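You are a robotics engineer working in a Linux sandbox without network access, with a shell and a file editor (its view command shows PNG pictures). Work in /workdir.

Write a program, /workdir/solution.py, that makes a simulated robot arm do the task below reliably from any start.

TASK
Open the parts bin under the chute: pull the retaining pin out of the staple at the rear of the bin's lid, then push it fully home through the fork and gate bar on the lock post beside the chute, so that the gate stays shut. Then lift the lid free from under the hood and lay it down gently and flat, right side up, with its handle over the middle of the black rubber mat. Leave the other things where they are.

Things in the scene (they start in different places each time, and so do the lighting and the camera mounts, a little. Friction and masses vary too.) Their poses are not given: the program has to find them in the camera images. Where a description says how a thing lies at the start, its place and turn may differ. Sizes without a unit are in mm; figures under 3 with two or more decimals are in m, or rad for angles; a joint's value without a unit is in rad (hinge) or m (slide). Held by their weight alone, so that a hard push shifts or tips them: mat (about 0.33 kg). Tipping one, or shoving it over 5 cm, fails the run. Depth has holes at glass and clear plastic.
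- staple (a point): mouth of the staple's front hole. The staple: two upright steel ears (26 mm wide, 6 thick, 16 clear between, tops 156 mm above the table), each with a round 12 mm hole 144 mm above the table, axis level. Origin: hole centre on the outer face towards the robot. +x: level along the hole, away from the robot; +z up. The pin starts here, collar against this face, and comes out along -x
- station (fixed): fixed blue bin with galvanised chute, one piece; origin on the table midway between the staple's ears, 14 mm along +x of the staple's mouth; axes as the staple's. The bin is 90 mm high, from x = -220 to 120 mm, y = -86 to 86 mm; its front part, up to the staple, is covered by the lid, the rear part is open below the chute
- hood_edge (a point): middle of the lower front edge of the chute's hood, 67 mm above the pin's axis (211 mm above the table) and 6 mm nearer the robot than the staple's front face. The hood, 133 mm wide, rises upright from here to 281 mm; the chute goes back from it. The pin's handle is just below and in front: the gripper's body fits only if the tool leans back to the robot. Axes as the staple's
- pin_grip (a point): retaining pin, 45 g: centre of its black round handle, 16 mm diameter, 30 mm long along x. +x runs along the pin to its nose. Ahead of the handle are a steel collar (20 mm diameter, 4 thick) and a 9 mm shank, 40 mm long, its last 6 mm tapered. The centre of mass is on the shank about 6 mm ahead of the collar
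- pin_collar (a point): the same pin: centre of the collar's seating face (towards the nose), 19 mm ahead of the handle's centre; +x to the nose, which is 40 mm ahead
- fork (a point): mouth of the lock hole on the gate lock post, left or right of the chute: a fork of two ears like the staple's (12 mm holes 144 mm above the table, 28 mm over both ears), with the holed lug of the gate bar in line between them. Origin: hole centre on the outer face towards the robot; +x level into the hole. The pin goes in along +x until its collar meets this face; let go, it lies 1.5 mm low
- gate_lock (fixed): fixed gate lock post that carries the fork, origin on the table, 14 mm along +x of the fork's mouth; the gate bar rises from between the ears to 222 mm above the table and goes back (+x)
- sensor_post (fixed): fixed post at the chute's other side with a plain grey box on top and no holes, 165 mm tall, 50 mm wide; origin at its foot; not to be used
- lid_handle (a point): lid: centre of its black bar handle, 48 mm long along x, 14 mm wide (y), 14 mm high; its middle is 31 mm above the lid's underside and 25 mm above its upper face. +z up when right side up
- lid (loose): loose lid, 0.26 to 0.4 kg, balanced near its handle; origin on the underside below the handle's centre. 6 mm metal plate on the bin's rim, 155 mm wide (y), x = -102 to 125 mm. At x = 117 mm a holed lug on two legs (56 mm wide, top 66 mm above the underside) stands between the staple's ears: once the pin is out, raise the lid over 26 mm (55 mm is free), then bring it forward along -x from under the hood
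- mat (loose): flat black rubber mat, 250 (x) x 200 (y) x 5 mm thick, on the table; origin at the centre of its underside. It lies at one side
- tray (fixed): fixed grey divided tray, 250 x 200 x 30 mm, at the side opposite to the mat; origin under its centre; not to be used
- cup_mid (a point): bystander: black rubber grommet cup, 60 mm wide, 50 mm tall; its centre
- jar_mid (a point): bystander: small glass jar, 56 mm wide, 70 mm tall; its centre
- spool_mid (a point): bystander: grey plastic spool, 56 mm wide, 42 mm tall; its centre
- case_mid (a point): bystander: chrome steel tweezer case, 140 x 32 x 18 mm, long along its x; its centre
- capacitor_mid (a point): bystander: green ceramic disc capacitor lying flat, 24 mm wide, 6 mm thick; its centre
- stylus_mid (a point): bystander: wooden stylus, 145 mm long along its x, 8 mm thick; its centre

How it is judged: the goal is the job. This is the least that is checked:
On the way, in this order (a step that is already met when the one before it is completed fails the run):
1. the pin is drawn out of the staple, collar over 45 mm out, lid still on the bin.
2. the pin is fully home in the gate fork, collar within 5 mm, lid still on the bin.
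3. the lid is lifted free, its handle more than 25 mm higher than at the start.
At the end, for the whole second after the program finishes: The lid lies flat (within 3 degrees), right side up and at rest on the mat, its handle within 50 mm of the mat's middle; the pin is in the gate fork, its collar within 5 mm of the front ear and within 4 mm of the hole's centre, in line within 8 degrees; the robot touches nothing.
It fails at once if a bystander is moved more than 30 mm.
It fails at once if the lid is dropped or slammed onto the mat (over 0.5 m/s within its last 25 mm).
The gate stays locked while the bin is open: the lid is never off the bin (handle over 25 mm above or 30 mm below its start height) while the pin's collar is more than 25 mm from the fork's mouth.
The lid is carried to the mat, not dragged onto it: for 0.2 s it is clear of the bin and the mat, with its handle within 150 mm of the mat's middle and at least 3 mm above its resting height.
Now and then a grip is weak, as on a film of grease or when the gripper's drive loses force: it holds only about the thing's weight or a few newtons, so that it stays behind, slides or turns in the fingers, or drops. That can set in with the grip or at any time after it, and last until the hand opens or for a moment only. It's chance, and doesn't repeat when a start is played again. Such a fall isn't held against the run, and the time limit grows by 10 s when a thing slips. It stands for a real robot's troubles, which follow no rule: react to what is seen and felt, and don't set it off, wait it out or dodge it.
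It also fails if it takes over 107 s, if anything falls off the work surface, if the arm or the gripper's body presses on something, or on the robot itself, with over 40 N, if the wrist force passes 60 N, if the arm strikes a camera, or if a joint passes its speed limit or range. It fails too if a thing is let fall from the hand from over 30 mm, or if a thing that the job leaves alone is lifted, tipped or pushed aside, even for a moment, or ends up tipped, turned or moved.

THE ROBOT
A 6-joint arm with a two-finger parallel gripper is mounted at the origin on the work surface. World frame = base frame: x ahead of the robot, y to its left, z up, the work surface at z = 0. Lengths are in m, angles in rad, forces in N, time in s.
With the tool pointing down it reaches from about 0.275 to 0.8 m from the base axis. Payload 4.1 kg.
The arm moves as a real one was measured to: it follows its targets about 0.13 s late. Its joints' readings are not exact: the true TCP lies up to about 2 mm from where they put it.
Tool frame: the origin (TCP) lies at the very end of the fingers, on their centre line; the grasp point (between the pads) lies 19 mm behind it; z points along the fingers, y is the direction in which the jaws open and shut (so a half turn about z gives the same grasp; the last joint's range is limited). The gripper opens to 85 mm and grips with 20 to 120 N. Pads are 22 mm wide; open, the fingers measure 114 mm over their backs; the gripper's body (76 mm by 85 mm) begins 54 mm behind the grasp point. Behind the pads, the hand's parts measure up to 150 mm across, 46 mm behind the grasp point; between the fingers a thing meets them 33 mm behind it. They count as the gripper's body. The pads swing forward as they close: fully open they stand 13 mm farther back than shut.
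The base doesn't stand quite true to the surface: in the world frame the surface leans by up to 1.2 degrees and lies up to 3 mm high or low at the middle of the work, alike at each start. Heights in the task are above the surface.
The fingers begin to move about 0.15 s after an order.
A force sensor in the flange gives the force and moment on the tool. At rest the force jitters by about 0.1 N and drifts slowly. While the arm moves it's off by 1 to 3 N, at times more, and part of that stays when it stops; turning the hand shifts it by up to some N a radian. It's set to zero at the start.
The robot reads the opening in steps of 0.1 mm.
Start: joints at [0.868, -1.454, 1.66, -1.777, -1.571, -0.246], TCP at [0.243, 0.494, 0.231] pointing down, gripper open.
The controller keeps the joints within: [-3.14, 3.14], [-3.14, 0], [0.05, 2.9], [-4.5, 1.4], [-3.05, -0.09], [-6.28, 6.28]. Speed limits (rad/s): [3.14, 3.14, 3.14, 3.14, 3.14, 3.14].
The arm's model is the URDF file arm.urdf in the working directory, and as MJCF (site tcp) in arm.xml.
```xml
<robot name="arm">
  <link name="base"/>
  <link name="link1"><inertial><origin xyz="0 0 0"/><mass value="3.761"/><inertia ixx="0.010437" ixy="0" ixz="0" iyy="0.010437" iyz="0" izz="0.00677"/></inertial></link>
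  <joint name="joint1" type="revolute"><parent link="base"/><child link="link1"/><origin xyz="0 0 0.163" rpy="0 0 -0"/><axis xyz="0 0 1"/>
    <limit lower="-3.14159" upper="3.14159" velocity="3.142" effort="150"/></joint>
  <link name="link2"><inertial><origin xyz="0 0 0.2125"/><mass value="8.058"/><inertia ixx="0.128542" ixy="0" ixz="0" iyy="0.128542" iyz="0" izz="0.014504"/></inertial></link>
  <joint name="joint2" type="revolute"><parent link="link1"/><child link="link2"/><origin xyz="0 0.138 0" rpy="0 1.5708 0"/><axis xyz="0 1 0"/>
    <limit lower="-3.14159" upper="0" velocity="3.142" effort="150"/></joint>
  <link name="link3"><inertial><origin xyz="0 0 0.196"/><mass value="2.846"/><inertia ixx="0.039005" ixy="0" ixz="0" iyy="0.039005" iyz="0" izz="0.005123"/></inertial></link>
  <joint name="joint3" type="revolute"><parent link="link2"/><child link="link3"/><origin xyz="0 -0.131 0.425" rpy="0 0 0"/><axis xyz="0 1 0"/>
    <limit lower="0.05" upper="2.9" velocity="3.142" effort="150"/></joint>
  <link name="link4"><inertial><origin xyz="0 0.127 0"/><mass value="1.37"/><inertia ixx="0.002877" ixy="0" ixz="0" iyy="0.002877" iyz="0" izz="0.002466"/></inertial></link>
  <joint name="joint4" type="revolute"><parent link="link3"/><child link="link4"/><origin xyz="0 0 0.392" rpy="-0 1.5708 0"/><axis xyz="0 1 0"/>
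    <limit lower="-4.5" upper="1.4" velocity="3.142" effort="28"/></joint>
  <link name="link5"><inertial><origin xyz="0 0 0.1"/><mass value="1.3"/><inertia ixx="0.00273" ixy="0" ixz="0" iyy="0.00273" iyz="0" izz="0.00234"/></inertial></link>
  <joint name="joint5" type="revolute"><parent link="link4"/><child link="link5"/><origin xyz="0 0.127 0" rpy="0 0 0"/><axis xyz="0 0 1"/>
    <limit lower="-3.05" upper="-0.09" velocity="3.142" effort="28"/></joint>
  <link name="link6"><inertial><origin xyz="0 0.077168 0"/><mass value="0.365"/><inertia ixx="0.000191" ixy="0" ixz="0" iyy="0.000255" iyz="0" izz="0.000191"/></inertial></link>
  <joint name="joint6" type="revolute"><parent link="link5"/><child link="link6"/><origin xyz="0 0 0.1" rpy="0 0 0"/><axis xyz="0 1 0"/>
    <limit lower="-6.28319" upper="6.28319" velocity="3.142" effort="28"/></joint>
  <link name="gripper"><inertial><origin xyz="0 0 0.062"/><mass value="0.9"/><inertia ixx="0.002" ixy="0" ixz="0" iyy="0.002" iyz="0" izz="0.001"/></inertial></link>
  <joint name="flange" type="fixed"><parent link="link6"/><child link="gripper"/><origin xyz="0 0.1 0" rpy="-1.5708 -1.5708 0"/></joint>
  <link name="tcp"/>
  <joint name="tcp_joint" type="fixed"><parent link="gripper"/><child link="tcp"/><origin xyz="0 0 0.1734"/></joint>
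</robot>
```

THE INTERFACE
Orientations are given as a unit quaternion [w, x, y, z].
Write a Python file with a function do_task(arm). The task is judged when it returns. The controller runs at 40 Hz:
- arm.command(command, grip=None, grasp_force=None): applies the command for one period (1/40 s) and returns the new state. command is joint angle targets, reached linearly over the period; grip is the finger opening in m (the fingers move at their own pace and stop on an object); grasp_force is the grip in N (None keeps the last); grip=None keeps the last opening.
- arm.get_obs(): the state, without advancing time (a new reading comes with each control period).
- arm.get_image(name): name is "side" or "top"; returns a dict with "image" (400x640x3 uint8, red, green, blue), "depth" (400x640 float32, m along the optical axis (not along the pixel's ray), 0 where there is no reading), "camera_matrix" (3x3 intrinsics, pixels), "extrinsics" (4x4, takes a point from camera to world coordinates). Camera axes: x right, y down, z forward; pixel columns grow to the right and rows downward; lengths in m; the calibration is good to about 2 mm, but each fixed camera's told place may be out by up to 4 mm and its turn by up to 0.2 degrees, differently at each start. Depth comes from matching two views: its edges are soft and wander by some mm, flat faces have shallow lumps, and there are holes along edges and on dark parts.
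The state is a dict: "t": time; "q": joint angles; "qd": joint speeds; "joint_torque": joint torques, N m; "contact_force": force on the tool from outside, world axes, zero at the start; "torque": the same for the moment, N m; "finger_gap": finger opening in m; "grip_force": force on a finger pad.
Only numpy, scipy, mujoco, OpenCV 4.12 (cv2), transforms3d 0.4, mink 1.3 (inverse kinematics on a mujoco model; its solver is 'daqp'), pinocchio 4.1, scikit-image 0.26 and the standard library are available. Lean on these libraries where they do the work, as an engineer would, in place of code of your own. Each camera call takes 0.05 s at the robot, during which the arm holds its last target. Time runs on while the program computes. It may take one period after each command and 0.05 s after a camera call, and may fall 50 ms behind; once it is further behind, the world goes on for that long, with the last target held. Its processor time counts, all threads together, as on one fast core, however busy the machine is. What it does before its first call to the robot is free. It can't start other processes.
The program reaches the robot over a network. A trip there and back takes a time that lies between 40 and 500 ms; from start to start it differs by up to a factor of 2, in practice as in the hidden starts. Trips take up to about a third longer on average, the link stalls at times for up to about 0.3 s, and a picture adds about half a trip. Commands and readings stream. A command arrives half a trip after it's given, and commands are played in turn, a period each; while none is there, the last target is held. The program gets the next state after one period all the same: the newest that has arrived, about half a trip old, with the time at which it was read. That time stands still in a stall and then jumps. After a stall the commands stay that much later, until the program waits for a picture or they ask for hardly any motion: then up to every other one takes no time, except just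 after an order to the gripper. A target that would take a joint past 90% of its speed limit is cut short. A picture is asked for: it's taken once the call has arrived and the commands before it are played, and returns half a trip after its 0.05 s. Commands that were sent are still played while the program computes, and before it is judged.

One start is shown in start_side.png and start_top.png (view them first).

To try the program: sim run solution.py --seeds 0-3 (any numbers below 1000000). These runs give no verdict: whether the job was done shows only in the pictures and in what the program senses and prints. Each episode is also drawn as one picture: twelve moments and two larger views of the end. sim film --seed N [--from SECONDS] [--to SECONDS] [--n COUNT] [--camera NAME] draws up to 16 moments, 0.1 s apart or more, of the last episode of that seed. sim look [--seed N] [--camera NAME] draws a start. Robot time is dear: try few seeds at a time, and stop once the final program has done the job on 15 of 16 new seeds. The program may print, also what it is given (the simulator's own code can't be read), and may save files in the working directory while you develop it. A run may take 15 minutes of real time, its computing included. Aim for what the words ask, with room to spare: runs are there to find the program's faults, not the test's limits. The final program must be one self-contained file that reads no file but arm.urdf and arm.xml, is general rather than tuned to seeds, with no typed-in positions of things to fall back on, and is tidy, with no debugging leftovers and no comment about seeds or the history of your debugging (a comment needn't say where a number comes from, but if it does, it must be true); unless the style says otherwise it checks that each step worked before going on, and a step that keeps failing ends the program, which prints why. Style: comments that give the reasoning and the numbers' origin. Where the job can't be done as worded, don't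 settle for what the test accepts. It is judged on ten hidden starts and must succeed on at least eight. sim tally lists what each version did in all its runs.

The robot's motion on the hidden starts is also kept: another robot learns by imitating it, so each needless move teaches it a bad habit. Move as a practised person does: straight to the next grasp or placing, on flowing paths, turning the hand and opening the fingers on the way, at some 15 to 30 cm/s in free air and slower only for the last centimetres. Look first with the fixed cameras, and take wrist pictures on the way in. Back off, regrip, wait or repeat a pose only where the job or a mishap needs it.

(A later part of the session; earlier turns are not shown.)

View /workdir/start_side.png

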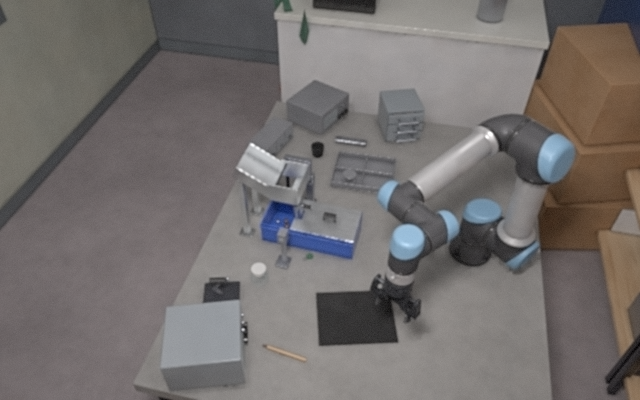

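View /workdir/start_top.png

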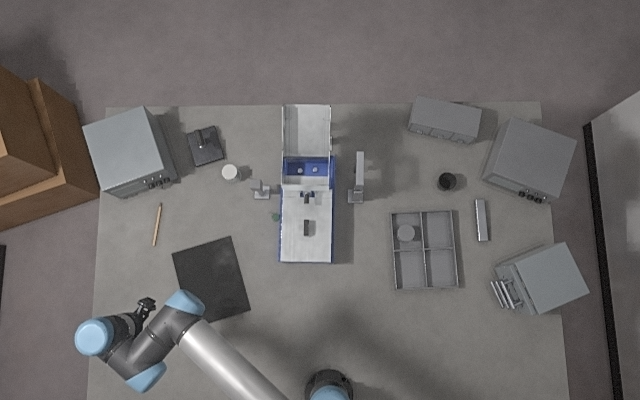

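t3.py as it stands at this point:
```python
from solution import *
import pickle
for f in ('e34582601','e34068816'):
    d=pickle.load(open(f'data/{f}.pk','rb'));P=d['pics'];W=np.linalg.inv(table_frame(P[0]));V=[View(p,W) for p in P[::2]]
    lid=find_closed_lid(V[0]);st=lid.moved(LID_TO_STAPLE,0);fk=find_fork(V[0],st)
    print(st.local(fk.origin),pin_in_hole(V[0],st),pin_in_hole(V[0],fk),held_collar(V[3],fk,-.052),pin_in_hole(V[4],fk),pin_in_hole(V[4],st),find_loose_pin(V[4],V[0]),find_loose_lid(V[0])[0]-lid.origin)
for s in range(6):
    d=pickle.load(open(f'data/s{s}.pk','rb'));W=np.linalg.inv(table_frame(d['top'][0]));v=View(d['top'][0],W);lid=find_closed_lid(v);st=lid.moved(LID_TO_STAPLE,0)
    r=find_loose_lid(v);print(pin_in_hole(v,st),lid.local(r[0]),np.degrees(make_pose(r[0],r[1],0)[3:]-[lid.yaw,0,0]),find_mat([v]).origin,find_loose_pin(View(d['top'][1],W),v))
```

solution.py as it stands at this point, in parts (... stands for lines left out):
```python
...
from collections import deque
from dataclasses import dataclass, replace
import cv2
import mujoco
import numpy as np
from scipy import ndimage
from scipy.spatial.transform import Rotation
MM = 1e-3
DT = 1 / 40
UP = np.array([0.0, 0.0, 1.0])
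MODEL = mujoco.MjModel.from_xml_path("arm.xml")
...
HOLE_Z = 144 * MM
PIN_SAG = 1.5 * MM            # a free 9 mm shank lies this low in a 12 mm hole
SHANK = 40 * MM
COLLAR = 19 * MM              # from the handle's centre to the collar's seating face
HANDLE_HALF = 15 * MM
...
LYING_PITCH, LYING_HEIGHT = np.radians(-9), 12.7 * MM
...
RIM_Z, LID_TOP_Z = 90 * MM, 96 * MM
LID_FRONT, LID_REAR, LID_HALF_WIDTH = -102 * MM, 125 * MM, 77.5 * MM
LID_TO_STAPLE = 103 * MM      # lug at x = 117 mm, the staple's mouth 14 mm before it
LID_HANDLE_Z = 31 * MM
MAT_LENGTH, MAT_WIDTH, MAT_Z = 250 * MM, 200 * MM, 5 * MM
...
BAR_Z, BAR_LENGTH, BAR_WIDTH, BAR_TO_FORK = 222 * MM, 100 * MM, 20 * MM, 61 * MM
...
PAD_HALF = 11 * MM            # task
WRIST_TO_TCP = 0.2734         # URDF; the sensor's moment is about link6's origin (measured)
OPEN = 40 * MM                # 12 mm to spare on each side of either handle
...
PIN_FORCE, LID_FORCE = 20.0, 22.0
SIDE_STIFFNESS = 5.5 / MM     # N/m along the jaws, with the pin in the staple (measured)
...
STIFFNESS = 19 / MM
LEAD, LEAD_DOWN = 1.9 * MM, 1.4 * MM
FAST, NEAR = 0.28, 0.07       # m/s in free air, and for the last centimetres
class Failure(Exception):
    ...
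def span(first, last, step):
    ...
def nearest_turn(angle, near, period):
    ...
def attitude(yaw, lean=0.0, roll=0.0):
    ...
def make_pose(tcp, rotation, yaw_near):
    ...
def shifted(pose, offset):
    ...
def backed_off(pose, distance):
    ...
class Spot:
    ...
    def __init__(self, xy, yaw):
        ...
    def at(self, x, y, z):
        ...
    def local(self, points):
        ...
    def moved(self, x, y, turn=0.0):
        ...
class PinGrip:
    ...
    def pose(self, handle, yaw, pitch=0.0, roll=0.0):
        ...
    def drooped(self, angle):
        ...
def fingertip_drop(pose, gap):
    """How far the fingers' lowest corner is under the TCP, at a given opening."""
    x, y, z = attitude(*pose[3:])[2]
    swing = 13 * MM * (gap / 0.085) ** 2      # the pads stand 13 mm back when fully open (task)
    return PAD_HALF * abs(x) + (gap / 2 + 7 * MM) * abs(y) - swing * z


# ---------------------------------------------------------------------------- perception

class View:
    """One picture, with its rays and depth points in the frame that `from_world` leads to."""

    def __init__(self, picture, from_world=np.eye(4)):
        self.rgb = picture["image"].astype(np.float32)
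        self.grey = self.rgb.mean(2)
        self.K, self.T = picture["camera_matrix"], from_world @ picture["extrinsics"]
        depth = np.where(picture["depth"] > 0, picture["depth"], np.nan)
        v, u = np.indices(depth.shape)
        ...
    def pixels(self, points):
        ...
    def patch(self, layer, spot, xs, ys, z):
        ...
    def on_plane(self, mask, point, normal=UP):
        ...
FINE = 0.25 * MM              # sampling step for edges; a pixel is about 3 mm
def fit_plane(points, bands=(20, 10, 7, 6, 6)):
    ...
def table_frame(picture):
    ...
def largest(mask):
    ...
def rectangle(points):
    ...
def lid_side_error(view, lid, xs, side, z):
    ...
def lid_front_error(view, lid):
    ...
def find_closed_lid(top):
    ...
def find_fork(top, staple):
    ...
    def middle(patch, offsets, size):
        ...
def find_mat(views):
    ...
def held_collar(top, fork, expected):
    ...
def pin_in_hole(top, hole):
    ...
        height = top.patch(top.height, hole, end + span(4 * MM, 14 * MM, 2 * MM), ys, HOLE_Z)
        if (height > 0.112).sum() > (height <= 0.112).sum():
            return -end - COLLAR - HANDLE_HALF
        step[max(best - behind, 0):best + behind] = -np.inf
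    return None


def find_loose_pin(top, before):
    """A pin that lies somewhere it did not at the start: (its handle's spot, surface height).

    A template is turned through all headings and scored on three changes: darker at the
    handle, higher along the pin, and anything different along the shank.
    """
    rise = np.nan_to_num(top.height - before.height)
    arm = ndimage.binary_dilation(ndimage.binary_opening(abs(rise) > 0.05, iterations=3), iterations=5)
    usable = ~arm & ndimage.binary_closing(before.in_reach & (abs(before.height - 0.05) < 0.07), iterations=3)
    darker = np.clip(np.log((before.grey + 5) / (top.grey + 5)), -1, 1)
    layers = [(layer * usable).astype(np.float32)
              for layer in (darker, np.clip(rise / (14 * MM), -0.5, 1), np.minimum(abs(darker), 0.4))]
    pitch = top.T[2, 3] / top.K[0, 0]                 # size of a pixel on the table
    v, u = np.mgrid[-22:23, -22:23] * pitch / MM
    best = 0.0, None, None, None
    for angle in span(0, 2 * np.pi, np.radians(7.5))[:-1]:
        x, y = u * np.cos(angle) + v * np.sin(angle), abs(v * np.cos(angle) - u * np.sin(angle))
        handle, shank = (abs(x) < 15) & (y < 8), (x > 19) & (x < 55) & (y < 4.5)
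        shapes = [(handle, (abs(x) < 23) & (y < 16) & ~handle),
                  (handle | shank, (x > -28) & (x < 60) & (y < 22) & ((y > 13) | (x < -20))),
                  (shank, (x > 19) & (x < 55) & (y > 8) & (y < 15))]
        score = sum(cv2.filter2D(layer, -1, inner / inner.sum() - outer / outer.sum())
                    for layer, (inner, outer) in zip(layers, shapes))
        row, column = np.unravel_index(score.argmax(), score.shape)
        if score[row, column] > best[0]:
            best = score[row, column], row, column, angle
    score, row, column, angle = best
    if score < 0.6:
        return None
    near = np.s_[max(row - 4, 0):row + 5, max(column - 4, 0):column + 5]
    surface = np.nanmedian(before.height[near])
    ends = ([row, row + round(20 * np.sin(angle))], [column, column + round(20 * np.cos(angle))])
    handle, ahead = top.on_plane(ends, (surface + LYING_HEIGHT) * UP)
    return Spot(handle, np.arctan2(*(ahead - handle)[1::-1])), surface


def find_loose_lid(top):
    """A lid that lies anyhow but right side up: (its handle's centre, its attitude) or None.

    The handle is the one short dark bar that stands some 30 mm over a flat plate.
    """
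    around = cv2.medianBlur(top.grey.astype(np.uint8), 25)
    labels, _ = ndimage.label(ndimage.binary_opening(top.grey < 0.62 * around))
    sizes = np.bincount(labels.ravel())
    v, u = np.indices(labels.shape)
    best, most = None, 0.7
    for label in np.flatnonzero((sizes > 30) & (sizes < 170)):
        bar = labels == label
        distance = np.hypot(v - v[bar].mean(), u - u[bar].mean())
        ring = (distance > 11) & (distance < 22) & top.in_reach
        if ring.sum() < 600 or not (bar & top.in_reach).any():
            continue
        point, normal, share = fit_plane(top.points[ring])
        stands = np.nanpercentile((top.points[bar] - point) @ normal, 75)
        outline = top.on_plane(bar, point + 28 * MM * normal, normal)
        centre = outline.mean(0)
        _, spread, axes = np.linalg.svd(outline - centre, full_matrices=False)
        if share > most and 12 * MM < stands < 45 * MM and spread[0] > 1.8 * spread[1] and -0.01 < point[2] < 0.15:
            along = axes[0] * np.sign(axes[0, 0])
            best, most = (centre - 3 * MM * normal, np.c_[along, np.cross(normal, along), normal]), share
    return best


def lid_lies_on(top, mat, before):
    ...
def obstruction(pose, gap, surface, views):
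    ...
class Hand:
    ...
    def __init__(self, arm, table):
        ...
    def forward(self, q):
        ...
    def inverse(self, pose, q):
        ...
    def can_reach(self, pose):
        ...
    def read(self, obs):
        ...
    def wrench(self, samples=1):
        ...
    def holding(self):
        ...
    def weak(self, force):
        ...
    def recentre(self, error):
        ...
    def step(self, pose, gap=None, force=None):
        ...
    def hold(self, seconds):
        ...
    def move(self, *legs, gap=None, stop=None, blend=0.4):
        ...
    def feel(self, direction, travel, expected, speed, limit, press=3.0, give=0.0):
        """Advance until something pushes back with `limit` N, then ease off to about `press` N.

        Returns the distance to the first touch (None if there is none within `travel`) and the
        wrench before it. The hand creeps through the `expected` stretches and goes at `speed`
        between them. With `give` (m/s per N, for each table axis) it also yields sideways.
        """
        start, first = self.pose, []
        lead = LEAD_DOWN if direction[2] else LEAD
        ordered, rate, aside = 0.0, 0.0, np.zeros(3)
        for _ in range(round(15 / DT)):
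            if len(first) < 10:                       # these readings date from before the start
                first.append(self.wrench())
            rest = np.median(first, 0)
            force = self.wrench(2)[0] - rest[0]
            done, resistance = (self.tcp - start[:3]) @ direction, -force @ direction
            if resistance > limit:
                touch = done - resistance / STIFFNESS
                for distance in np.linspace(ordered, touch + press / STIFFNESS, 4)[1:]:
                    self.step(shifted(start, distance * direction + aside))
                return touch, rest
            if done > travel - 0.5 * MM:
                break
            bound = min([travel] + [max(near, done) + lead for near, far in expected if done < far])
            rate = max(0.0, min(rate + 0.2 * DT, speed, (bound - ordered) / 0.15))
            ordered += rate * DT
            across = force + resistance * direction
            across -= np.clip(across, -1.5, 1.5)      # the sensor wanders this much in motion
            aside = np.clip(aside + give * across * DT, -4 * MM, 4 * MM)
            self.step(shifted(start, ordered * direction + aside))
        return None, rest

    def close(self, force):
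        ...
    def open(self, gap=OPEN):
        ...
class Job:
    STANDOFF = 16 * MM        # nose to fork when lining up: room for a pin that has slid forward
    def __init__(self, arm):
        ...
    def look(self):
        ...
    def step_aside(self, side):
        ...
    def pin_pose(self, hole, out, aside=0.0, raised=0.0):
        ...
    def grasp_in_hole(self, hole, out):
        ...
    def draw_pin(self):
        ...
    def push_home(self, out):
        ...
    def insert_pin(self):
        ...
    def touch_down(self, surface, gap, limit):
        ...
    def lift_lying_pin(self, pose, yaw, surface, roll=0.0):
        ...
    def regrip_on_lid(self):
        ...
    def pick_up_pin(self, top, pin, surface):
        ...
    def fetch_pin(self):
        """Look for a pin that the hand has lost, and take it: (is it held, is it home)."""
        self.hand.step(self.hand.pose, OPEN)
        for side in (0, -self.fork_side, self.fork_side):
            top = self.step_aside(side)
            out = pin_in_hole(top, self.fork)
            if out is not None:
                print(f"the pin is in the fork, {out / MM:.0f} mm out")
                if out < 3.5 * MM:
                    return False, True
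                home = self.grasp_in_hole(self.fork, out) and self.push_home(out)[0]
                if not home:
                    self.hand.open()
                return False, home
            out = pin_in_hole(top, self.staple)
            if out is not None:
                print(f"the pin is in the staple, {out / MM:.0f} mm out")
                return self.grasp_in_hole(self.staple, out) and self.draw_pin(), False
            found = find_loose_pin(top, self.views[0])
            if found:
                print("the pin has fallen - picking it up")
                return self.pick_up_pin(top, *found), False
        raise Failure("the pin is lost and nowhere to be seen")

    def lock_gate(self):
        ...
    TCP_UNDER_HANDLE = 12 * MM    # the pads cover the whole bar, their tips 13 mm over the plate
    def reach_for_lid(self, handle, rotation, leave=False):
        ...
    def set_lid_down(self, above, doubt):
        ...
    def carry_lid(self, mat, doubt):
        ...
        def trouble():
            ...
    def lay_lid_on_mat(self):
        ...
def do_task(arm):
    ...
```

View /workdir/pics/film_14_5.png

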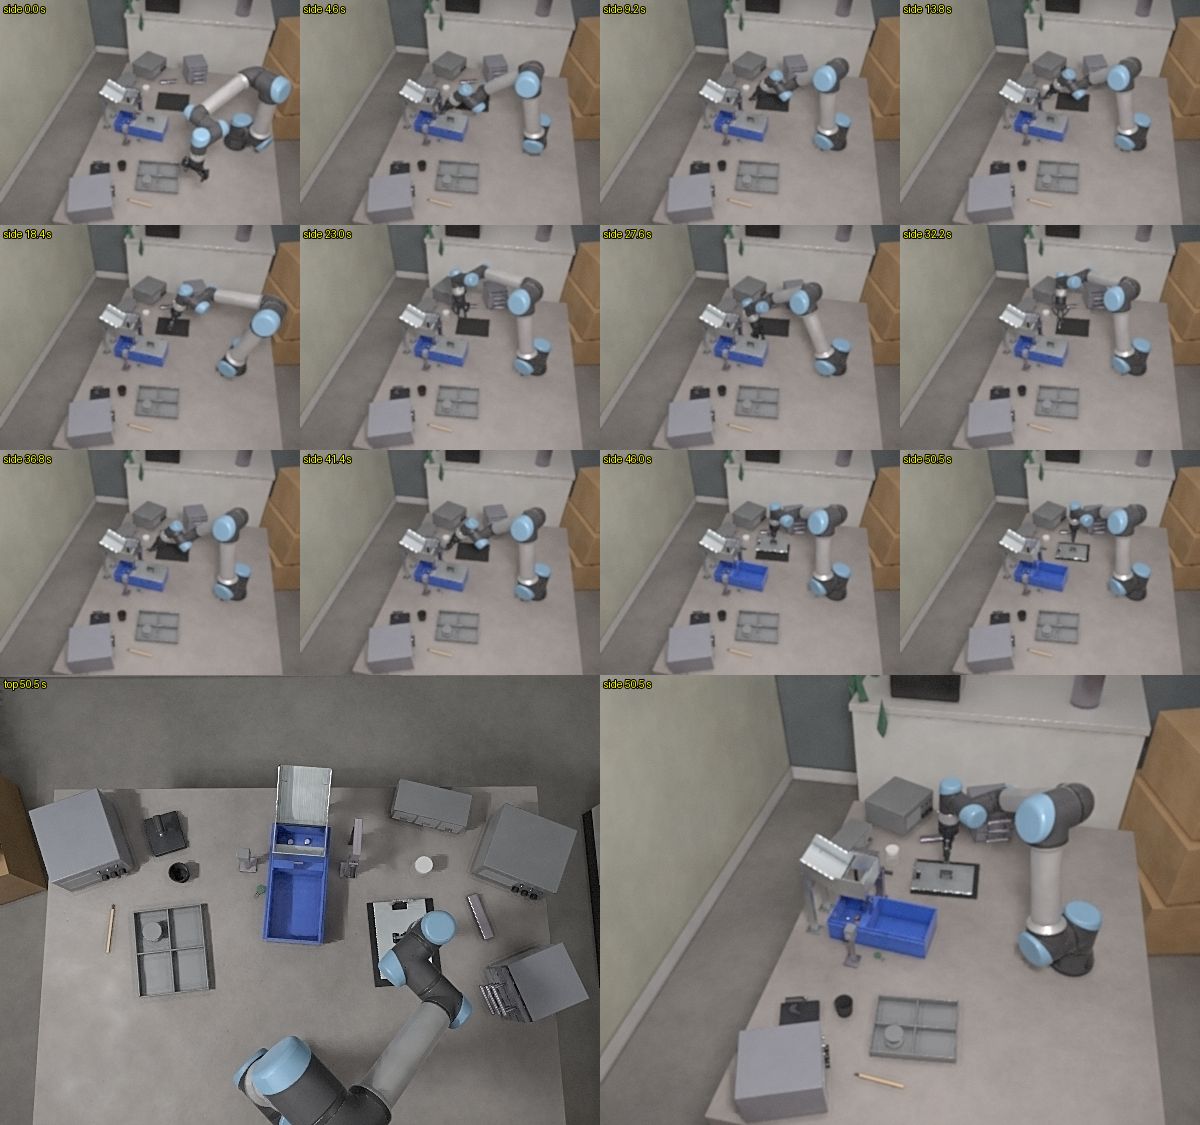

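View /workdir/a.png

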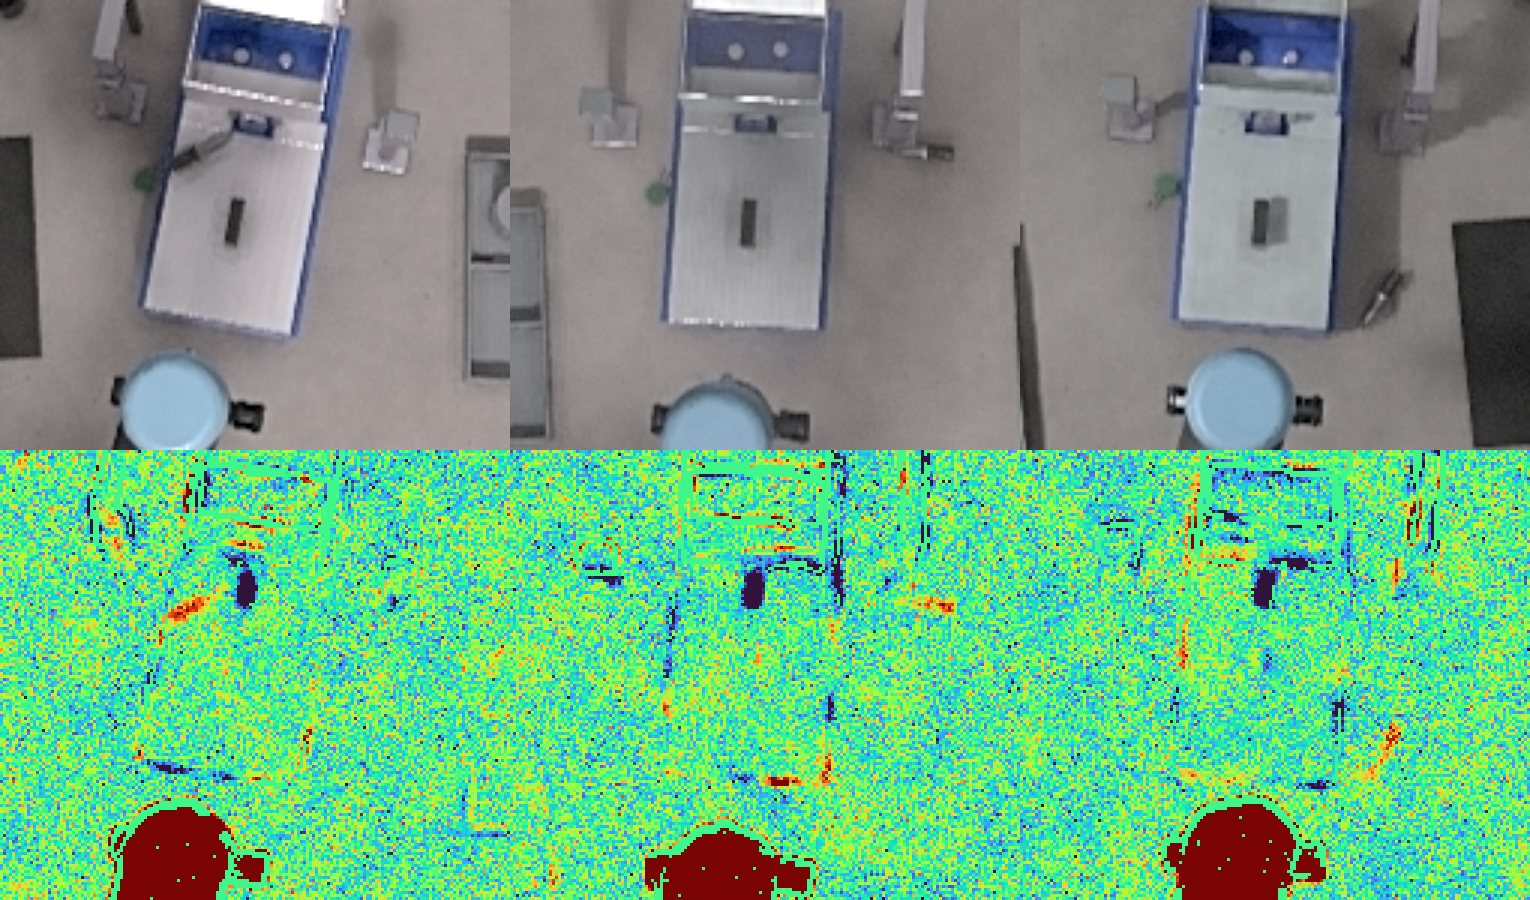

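```bash
cd /workdir; cat > e2.py <<'E'
exec(open('ed.py').read())
between("def find_loose_pin","def find_loose_lid",'''def find_loose_pin(top, before, staple):
    """A pin that lies somewhere it did not at the start: (its handle's spot, surface height).

    A template is turned through all headings and scored on three changes: darker at the
    handle, higher along the pin, and anything different along the shank.
    """
    rise = np.nan_to_num(top.height - before.height)
    arm = ndimage.binary_dilation(ndimage.binary_opening(abs(rise) > 0.05, iterations=3), iterations=6)
    usable = ~arm & ndimage.binary_closing(before.in_reach & (abs(before.height - 0.05) < 0.07), iterations=3)
    # Depth edges wander from one picture to the next, so a rise counts only on flat ground.
    flat = ndimage.morphological_gradient(np.nan_to_num(before.height), 5) < 28 * MM
    darker = np.clip(np.log((before.grey + 5) / (top.grey + 5)), -1, 1)
    left, upper = np.maximum(top.pixels(staple.at(-0.12, 0, 0)).astype(int) - (150, 100), 0)
    area = np.s_[upper:upper + 200, left:left + 300]  # about 0.65 x 1 m around the bin
    layers = [(layer * usable)[area].astype(np.float32) for layer in
              (darker, np.clip(rise / (14 * MM), -0.5, 1) * flat, np.minimum(abs(darker), 0.4))]
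    v, u = np.mgrid[-22:23, -22:23] * top.T[2, 3] / top.K[0, 0] / MM      # in mm on the table
    best = 0.0, 0, 0, 0.0
    for angle in np.radians(np.arange(0, 360, 7.5)):
        x, y = u * np.cos(angle) + v * np.sin(angle), abs(v * np.cos(angle) - u * np.sin(angle))
        handle, shank = (abs(x) < 15) & (y < 8), (x > 19) & (x < 55) & (y < 4.5)
        shapes = [(handle, (abs(x) < 23) & (y < 16) & ~handle),
                  (handle | shank, (x > -28) & (x < 60) & (y < 22) & ((y > 13) | (x < -20))),
                  (shank, (x > 19) & (x < 55) & (y > 8) & (y < 15))]
        score = sum(cv2.filter2D(layer, -1, inner / inner.sum() - outer / outer.sum(), borderType=cv2.BORDER_CONSTANT)
                    for layer, (inner, outer) in zip(layers, shapes))
        row, column = np.unravel_index(score.argmax(), score.shape)
        best = max(best, (score[row, column], row + upper, column + left, angle))
    score, row, column, angle = best
    if score < 0.6:
        return None
    surface = np.nanmedian(before.height[max(row - 4, 0):row + 5, max(column - 4, 0):column + 5])
    handle = top.on_plane(([row], [column]), (surface + LYING_HEIGHT) * UP)[0]
    ahead = top.T[:3, :2] @ [np.cos(angle), np.sin(angle)]
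    return Spot(handle, np.arctan2(ahead[1], ahead[0])), surface


''')
rep("find_loose_pin(top, self.views[0])","find_loose_pin(top, self.views[0], self.staple)")
rep("if done > travel - 0.5 * MM:","if done > travel - 0.5 * MM or self.gap < 2 * MM:      # at the end, or the load is lost")
open('solution.py','w').write(s)
E
python3 e2.py; cat > t6.py <<'E'
import pickle,glob,time
exec(open('solution.py').read().replace("    if score < 0.6:","    print('%.2f'%score,(int(row),int(column)),end=' ')\n    if score < 0.6:"))
for k in sorted(glob.glob('data/r*.pk')):
    d=pickle.load(open(k,'rb'));st=Spot(*d['st'])
    V=[View(p,d['from_world']) for i,n,p in d['pics'] if n=='top'];print(k,end=' ')
    for v in V[1:-1]:
        t=time.time();r=find_loose_pin(v,V[0],st);print((round(np.degrees(r[0].yaw)),round(r[1]*1e3)) if r else '',end=' | ')
    print(round(time.time()-t,2))
for s in range(6):
    d=pickle.load(open(f'data/s{s}.pk','rb'));W=np.linalg.inv(table_frame(d['top'][0]));v=View(d['top'][0],W);lid=find_closed_lid(v);st=lid.moved(LID_TO_STAPLE,0)
    find_loose_pin(View(d['top'][1],W),v,st)
E
python3 t6.py
cat > mk.sh <<'E'
(cat solution.py harness.txt faults.txt; echo "KINDS=['$2']"; echo "$3") > $1
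E
sh mk.sh f1.py stay; sh mk.sh f2.py stay2; sh mk.sh f3.py L1; sh mk.sh f4.py L2 '
_hc=held_collar;_n=[0]
def held_collar(*a):
    _n[0]+=1
    return None if _n[0]==1 else _hc(*a)'
sim run f1.py --seeds 7 >o1 & sim run f2.py --seeds 8 >o2 & sim run f3.py --seeds 9 >o3 & sim run f4.py --seeds 10 >o4; wait; cat o1 o2 o3 o4
```

```text
data/r33098721.pk 0.41 (209, 311)  | 0.75 (219, 446) (-166, 7) | 0.35
data/r33167037.pk 1.01 (193, 314) (-60, 93) | 0.58 (219, 252)  | 0.60 (153, 352) (83, 29) | 0.34
data/r33982692.pk 0.41 (267, 468)  | 0.95 (222, 368) (149, 1) | 0.46 (182, 374)  | 0.66 (175, 375) (172, 36) | 0.33
data/r34068816.pk 0.58 (214, 388)  | 0.99 (215, 360) (143, 96) | 0.34
data/r34582601.pk 0.58 (280, 251)  | 0.77 (205, 382) (172, 34) | 1.21 (238, 325) (-8, 94) | 0.34
data/r35396255.pk 0.46 (255, 456)  | 0.71 (190, 407) (9, -3) | 0.75 (207, 379) (159, 90) | 1.21 (190, 248) (62, 3) | 0.34
data/r36788690.pk 1.03 (208, 365) (120, -1) | 0.98 (199, 379) (83, 0) | 0.50 (198, 365)  | 0.59 (193, 367)  | 0.34
0.38 (235, 236) 0.37 (270, 454) 0.33 (162, 231) 0.27 (297, 259) 0.31 (291, 472) 0.31 (272, 185) seed 7: stopped at 25.70 s: the force at the wrist passed 60 N (25.7 s, 0.62 s of it while the program computed)
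  peaks (forces smoothed over 0.04 s; joint_speed as a share of its limit): {'wrist_N': 60.5, 'joint_speed': 0.9}
  printed:
      [0.0-0.0 #0] recentre[1.4, 0.4, 0.0] -> None
      [0.0-0.0 #0] pin_in_hole -> -0.3
      [4.6-4.6 #147] recentre[0.2, 1.6, 0.0] -> None
      [0.0-4.8 #0] grasp_in_hole -> True
    INJECT stay 5.1167
      [4.8-6.3 #155] draw_pin -> False
      [7.9-7.9 #281] pin_in_hole -> None
      [7.9-7.9 #281] pin_in_hole -> 39.0
    the pin is in the staple, 39 mm out
      [7.9-12.2 #281] grasp_in_hole -> True
      [12.2-13.5 #430] draw_pin -> True
      [13.5-13.5 #484] held_collar -> -63.0
      [13.5-18.3 #484] feel(77.0,) -> (None, '.')
      [13.5-18.3 #484] push_home -> (False, None)
    the pin did not go home
      [21.7-21.7 #785] pin_in_hole -> None
      [21.7-21.7 #785] pin_in_hole -> None
      [21.7-21.7 #785] find_loose_pin -> (([530.7, 235.6], -6.1), -0.3)
    the pin has fallen - picking it up
seed 7 drawn, picture: /workdir/pics/film_18_7.png
1 run
seed 8: ran (35.55 s, 0.64 s of it while the program computed)
  peaks (forces smoothed over 0.04 s; joint_speed as a share of its limit): {'wrist_N': 26.53, 'joint_speed': 0.42}
  printed:
      [0.0-0.0 #0] recentre[-2.5, -0.0, 0.0] -> None
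      [0.0-0.0 #0] pin_in_hole -> 0.2
      [0.0-4.4 #0] grasp_in_hole -> True
    INJECT stay2 4.9667
      [4.4-6.1 #150] draw_pin -> False
      [7.8-7.8 #283] pin_in_hole -> None
      [7.8-7.8 #283] pin_in_hole -> None
      [7.8-7.8 #283] find_loose_pin -> (([535.0, 53.2], 9.1), 95.7)
    the pin has fallen - picking it up
      [11.3-15.8 #385] feel(18.0,) -> (15.3, '.')
      [15.8-15.8 #565] recentre[-0.0, -0.0, -5.3] -> None
      [15.8-19.0 #565] lift_lying_pin -> True
      [19.0-19.0 #693] held_collar -> -57.5
      [19.0-24.6 #693] feel(70.0,) -> (58.1, '.')
      [19.0-24.9 #693] push_home -> (np.True_, 145.7)
      [27.2-27.2 #1004] pin_in_hole -> -0.3
    the pin is home in the gate fork
      [27.2-27.2 #1004] find_mat -> ([385.1, -323.2], 13.3)
      [31.3-32.6 #1151] feel(23.5,) -> (3.4, '.')
      [27.2-33.0 #1004] carry_lid -> True
      [33.8-33.8 #1250] lid_lies_on -> True
    the lid lies on the mat
    36189443 weak samples 22 (np.float64(4.3333), np.float64(32.9583))
seed 8 drawn, picture: /workdir/pics/film_16_8.png
1 run
seed 9: stopped at 25.91 s: the force at the wrist passed 60 N (25.91 s, 0.13 s of it while the program computed)
  peaks (forces smoothed over 0.04 s; joint_speed as a share of its limit): {'wrist_N': 63.22, 'joint_speed': 0.42}
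  printed:
      [0.0-0.0 #0] recentre[-1.2, 1.5, 0.0] -> None
      [0.0-0.0 #0] pin_in_hole -> 0.5
      [0.0-4.5 #0] grasp_in_hole -> True
      [4.5-6.4 #152] draw_pin -> True
      [6.4-6.4 #228] held_collar -> -60.2
      [6.4-10.8 #228] feel(74.2,) -> (56.8, '.')
      [6.4-11.1 #228] push_home -> (np.True_, 143.0)
      [13.3-13.3 #491] pin_in_hole -> 1.5
    the pin is home in the gate fork
      [13.3-13.3 #491] find_mat -> ([408.5, 300.4], -8.8)
    INJECT L1 15.3583
      [13.3-16.4 #491] carry_lid -> False
    the lid is not on the mat - looking for it
      [19.8-19.8 #735] find_loose_lid -> None
      [23.3-23.3 #858] find_loose_lid -> ([431.0, 128.9, 78.1], '.')
seed 9 drawn, picture: /workdir/pics/film_17_9.png
1 run
seed 10: ran (45.56 s, 0.07 s of it while the program computed)
  peaks (forces smoothed over 0.04 s; joint_speed as a share of its limit): {'wrist_N': 29.19, 'joint_speed': 0.5}
  printed:
      [0.0-0.0 #0] recentre[-1.1, 1.0, 0.0] -> None
      [0.0-0.0 #0] pin_in_hole -> -0.5
      [0.0-4.8 #0] grasp_in_hole -> True
      [4.8-6.7 #156] draw_pin -> True
      [6.7-6.7 #232] held_collar -> None
    the pin has moved in the fingers - setting it on the lid for a new grip
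      [10.8-14.0 #371] feel(21.4,) -> (12.2, '.')
      [14.0-14.0 #503] recentre[0.0, 0.0, 1.2] -> None
      [14.7-17.6 #529] lift_lying_pin -> True
      [17.6-17.6 #647] held_collar -> -56.2
      [17.6-23.5 #647] feel(70.0,) -> (56.6, '.')
      [17.6-23.8 #647] push_home -> (np.True_, 141.4)
      [26.1-26.1 #965] pin_in_hole -> -0.5
    the pin is home in the gate fork
      [26.1-26.1 #965] find_mat -> ([383.3, -367.2], -12.9)
    INJECT L2 28.45
      [26.1-29.6 #965] carry_lid -> False
    the lid is not on the mat - looking for it
      [33.2-33.2 #1233] find_loose_lid -> ([423.2, -179.9, 30.7], '.')
      [40.5-42.3 #1503] feel(28.0,) -> (4.2, '.')
      [36.7-42.9 #1350] carry_lid -> True
      [43.6-43.6 #1626] lid_lies_on -> True
    the lid lies on the mat
    36668752 weak samples 3 (np.float64(14.675), np.float64(15.35))
seed 10 drawn, picture: /workdir/pics/film_19_10.png
1 run
```

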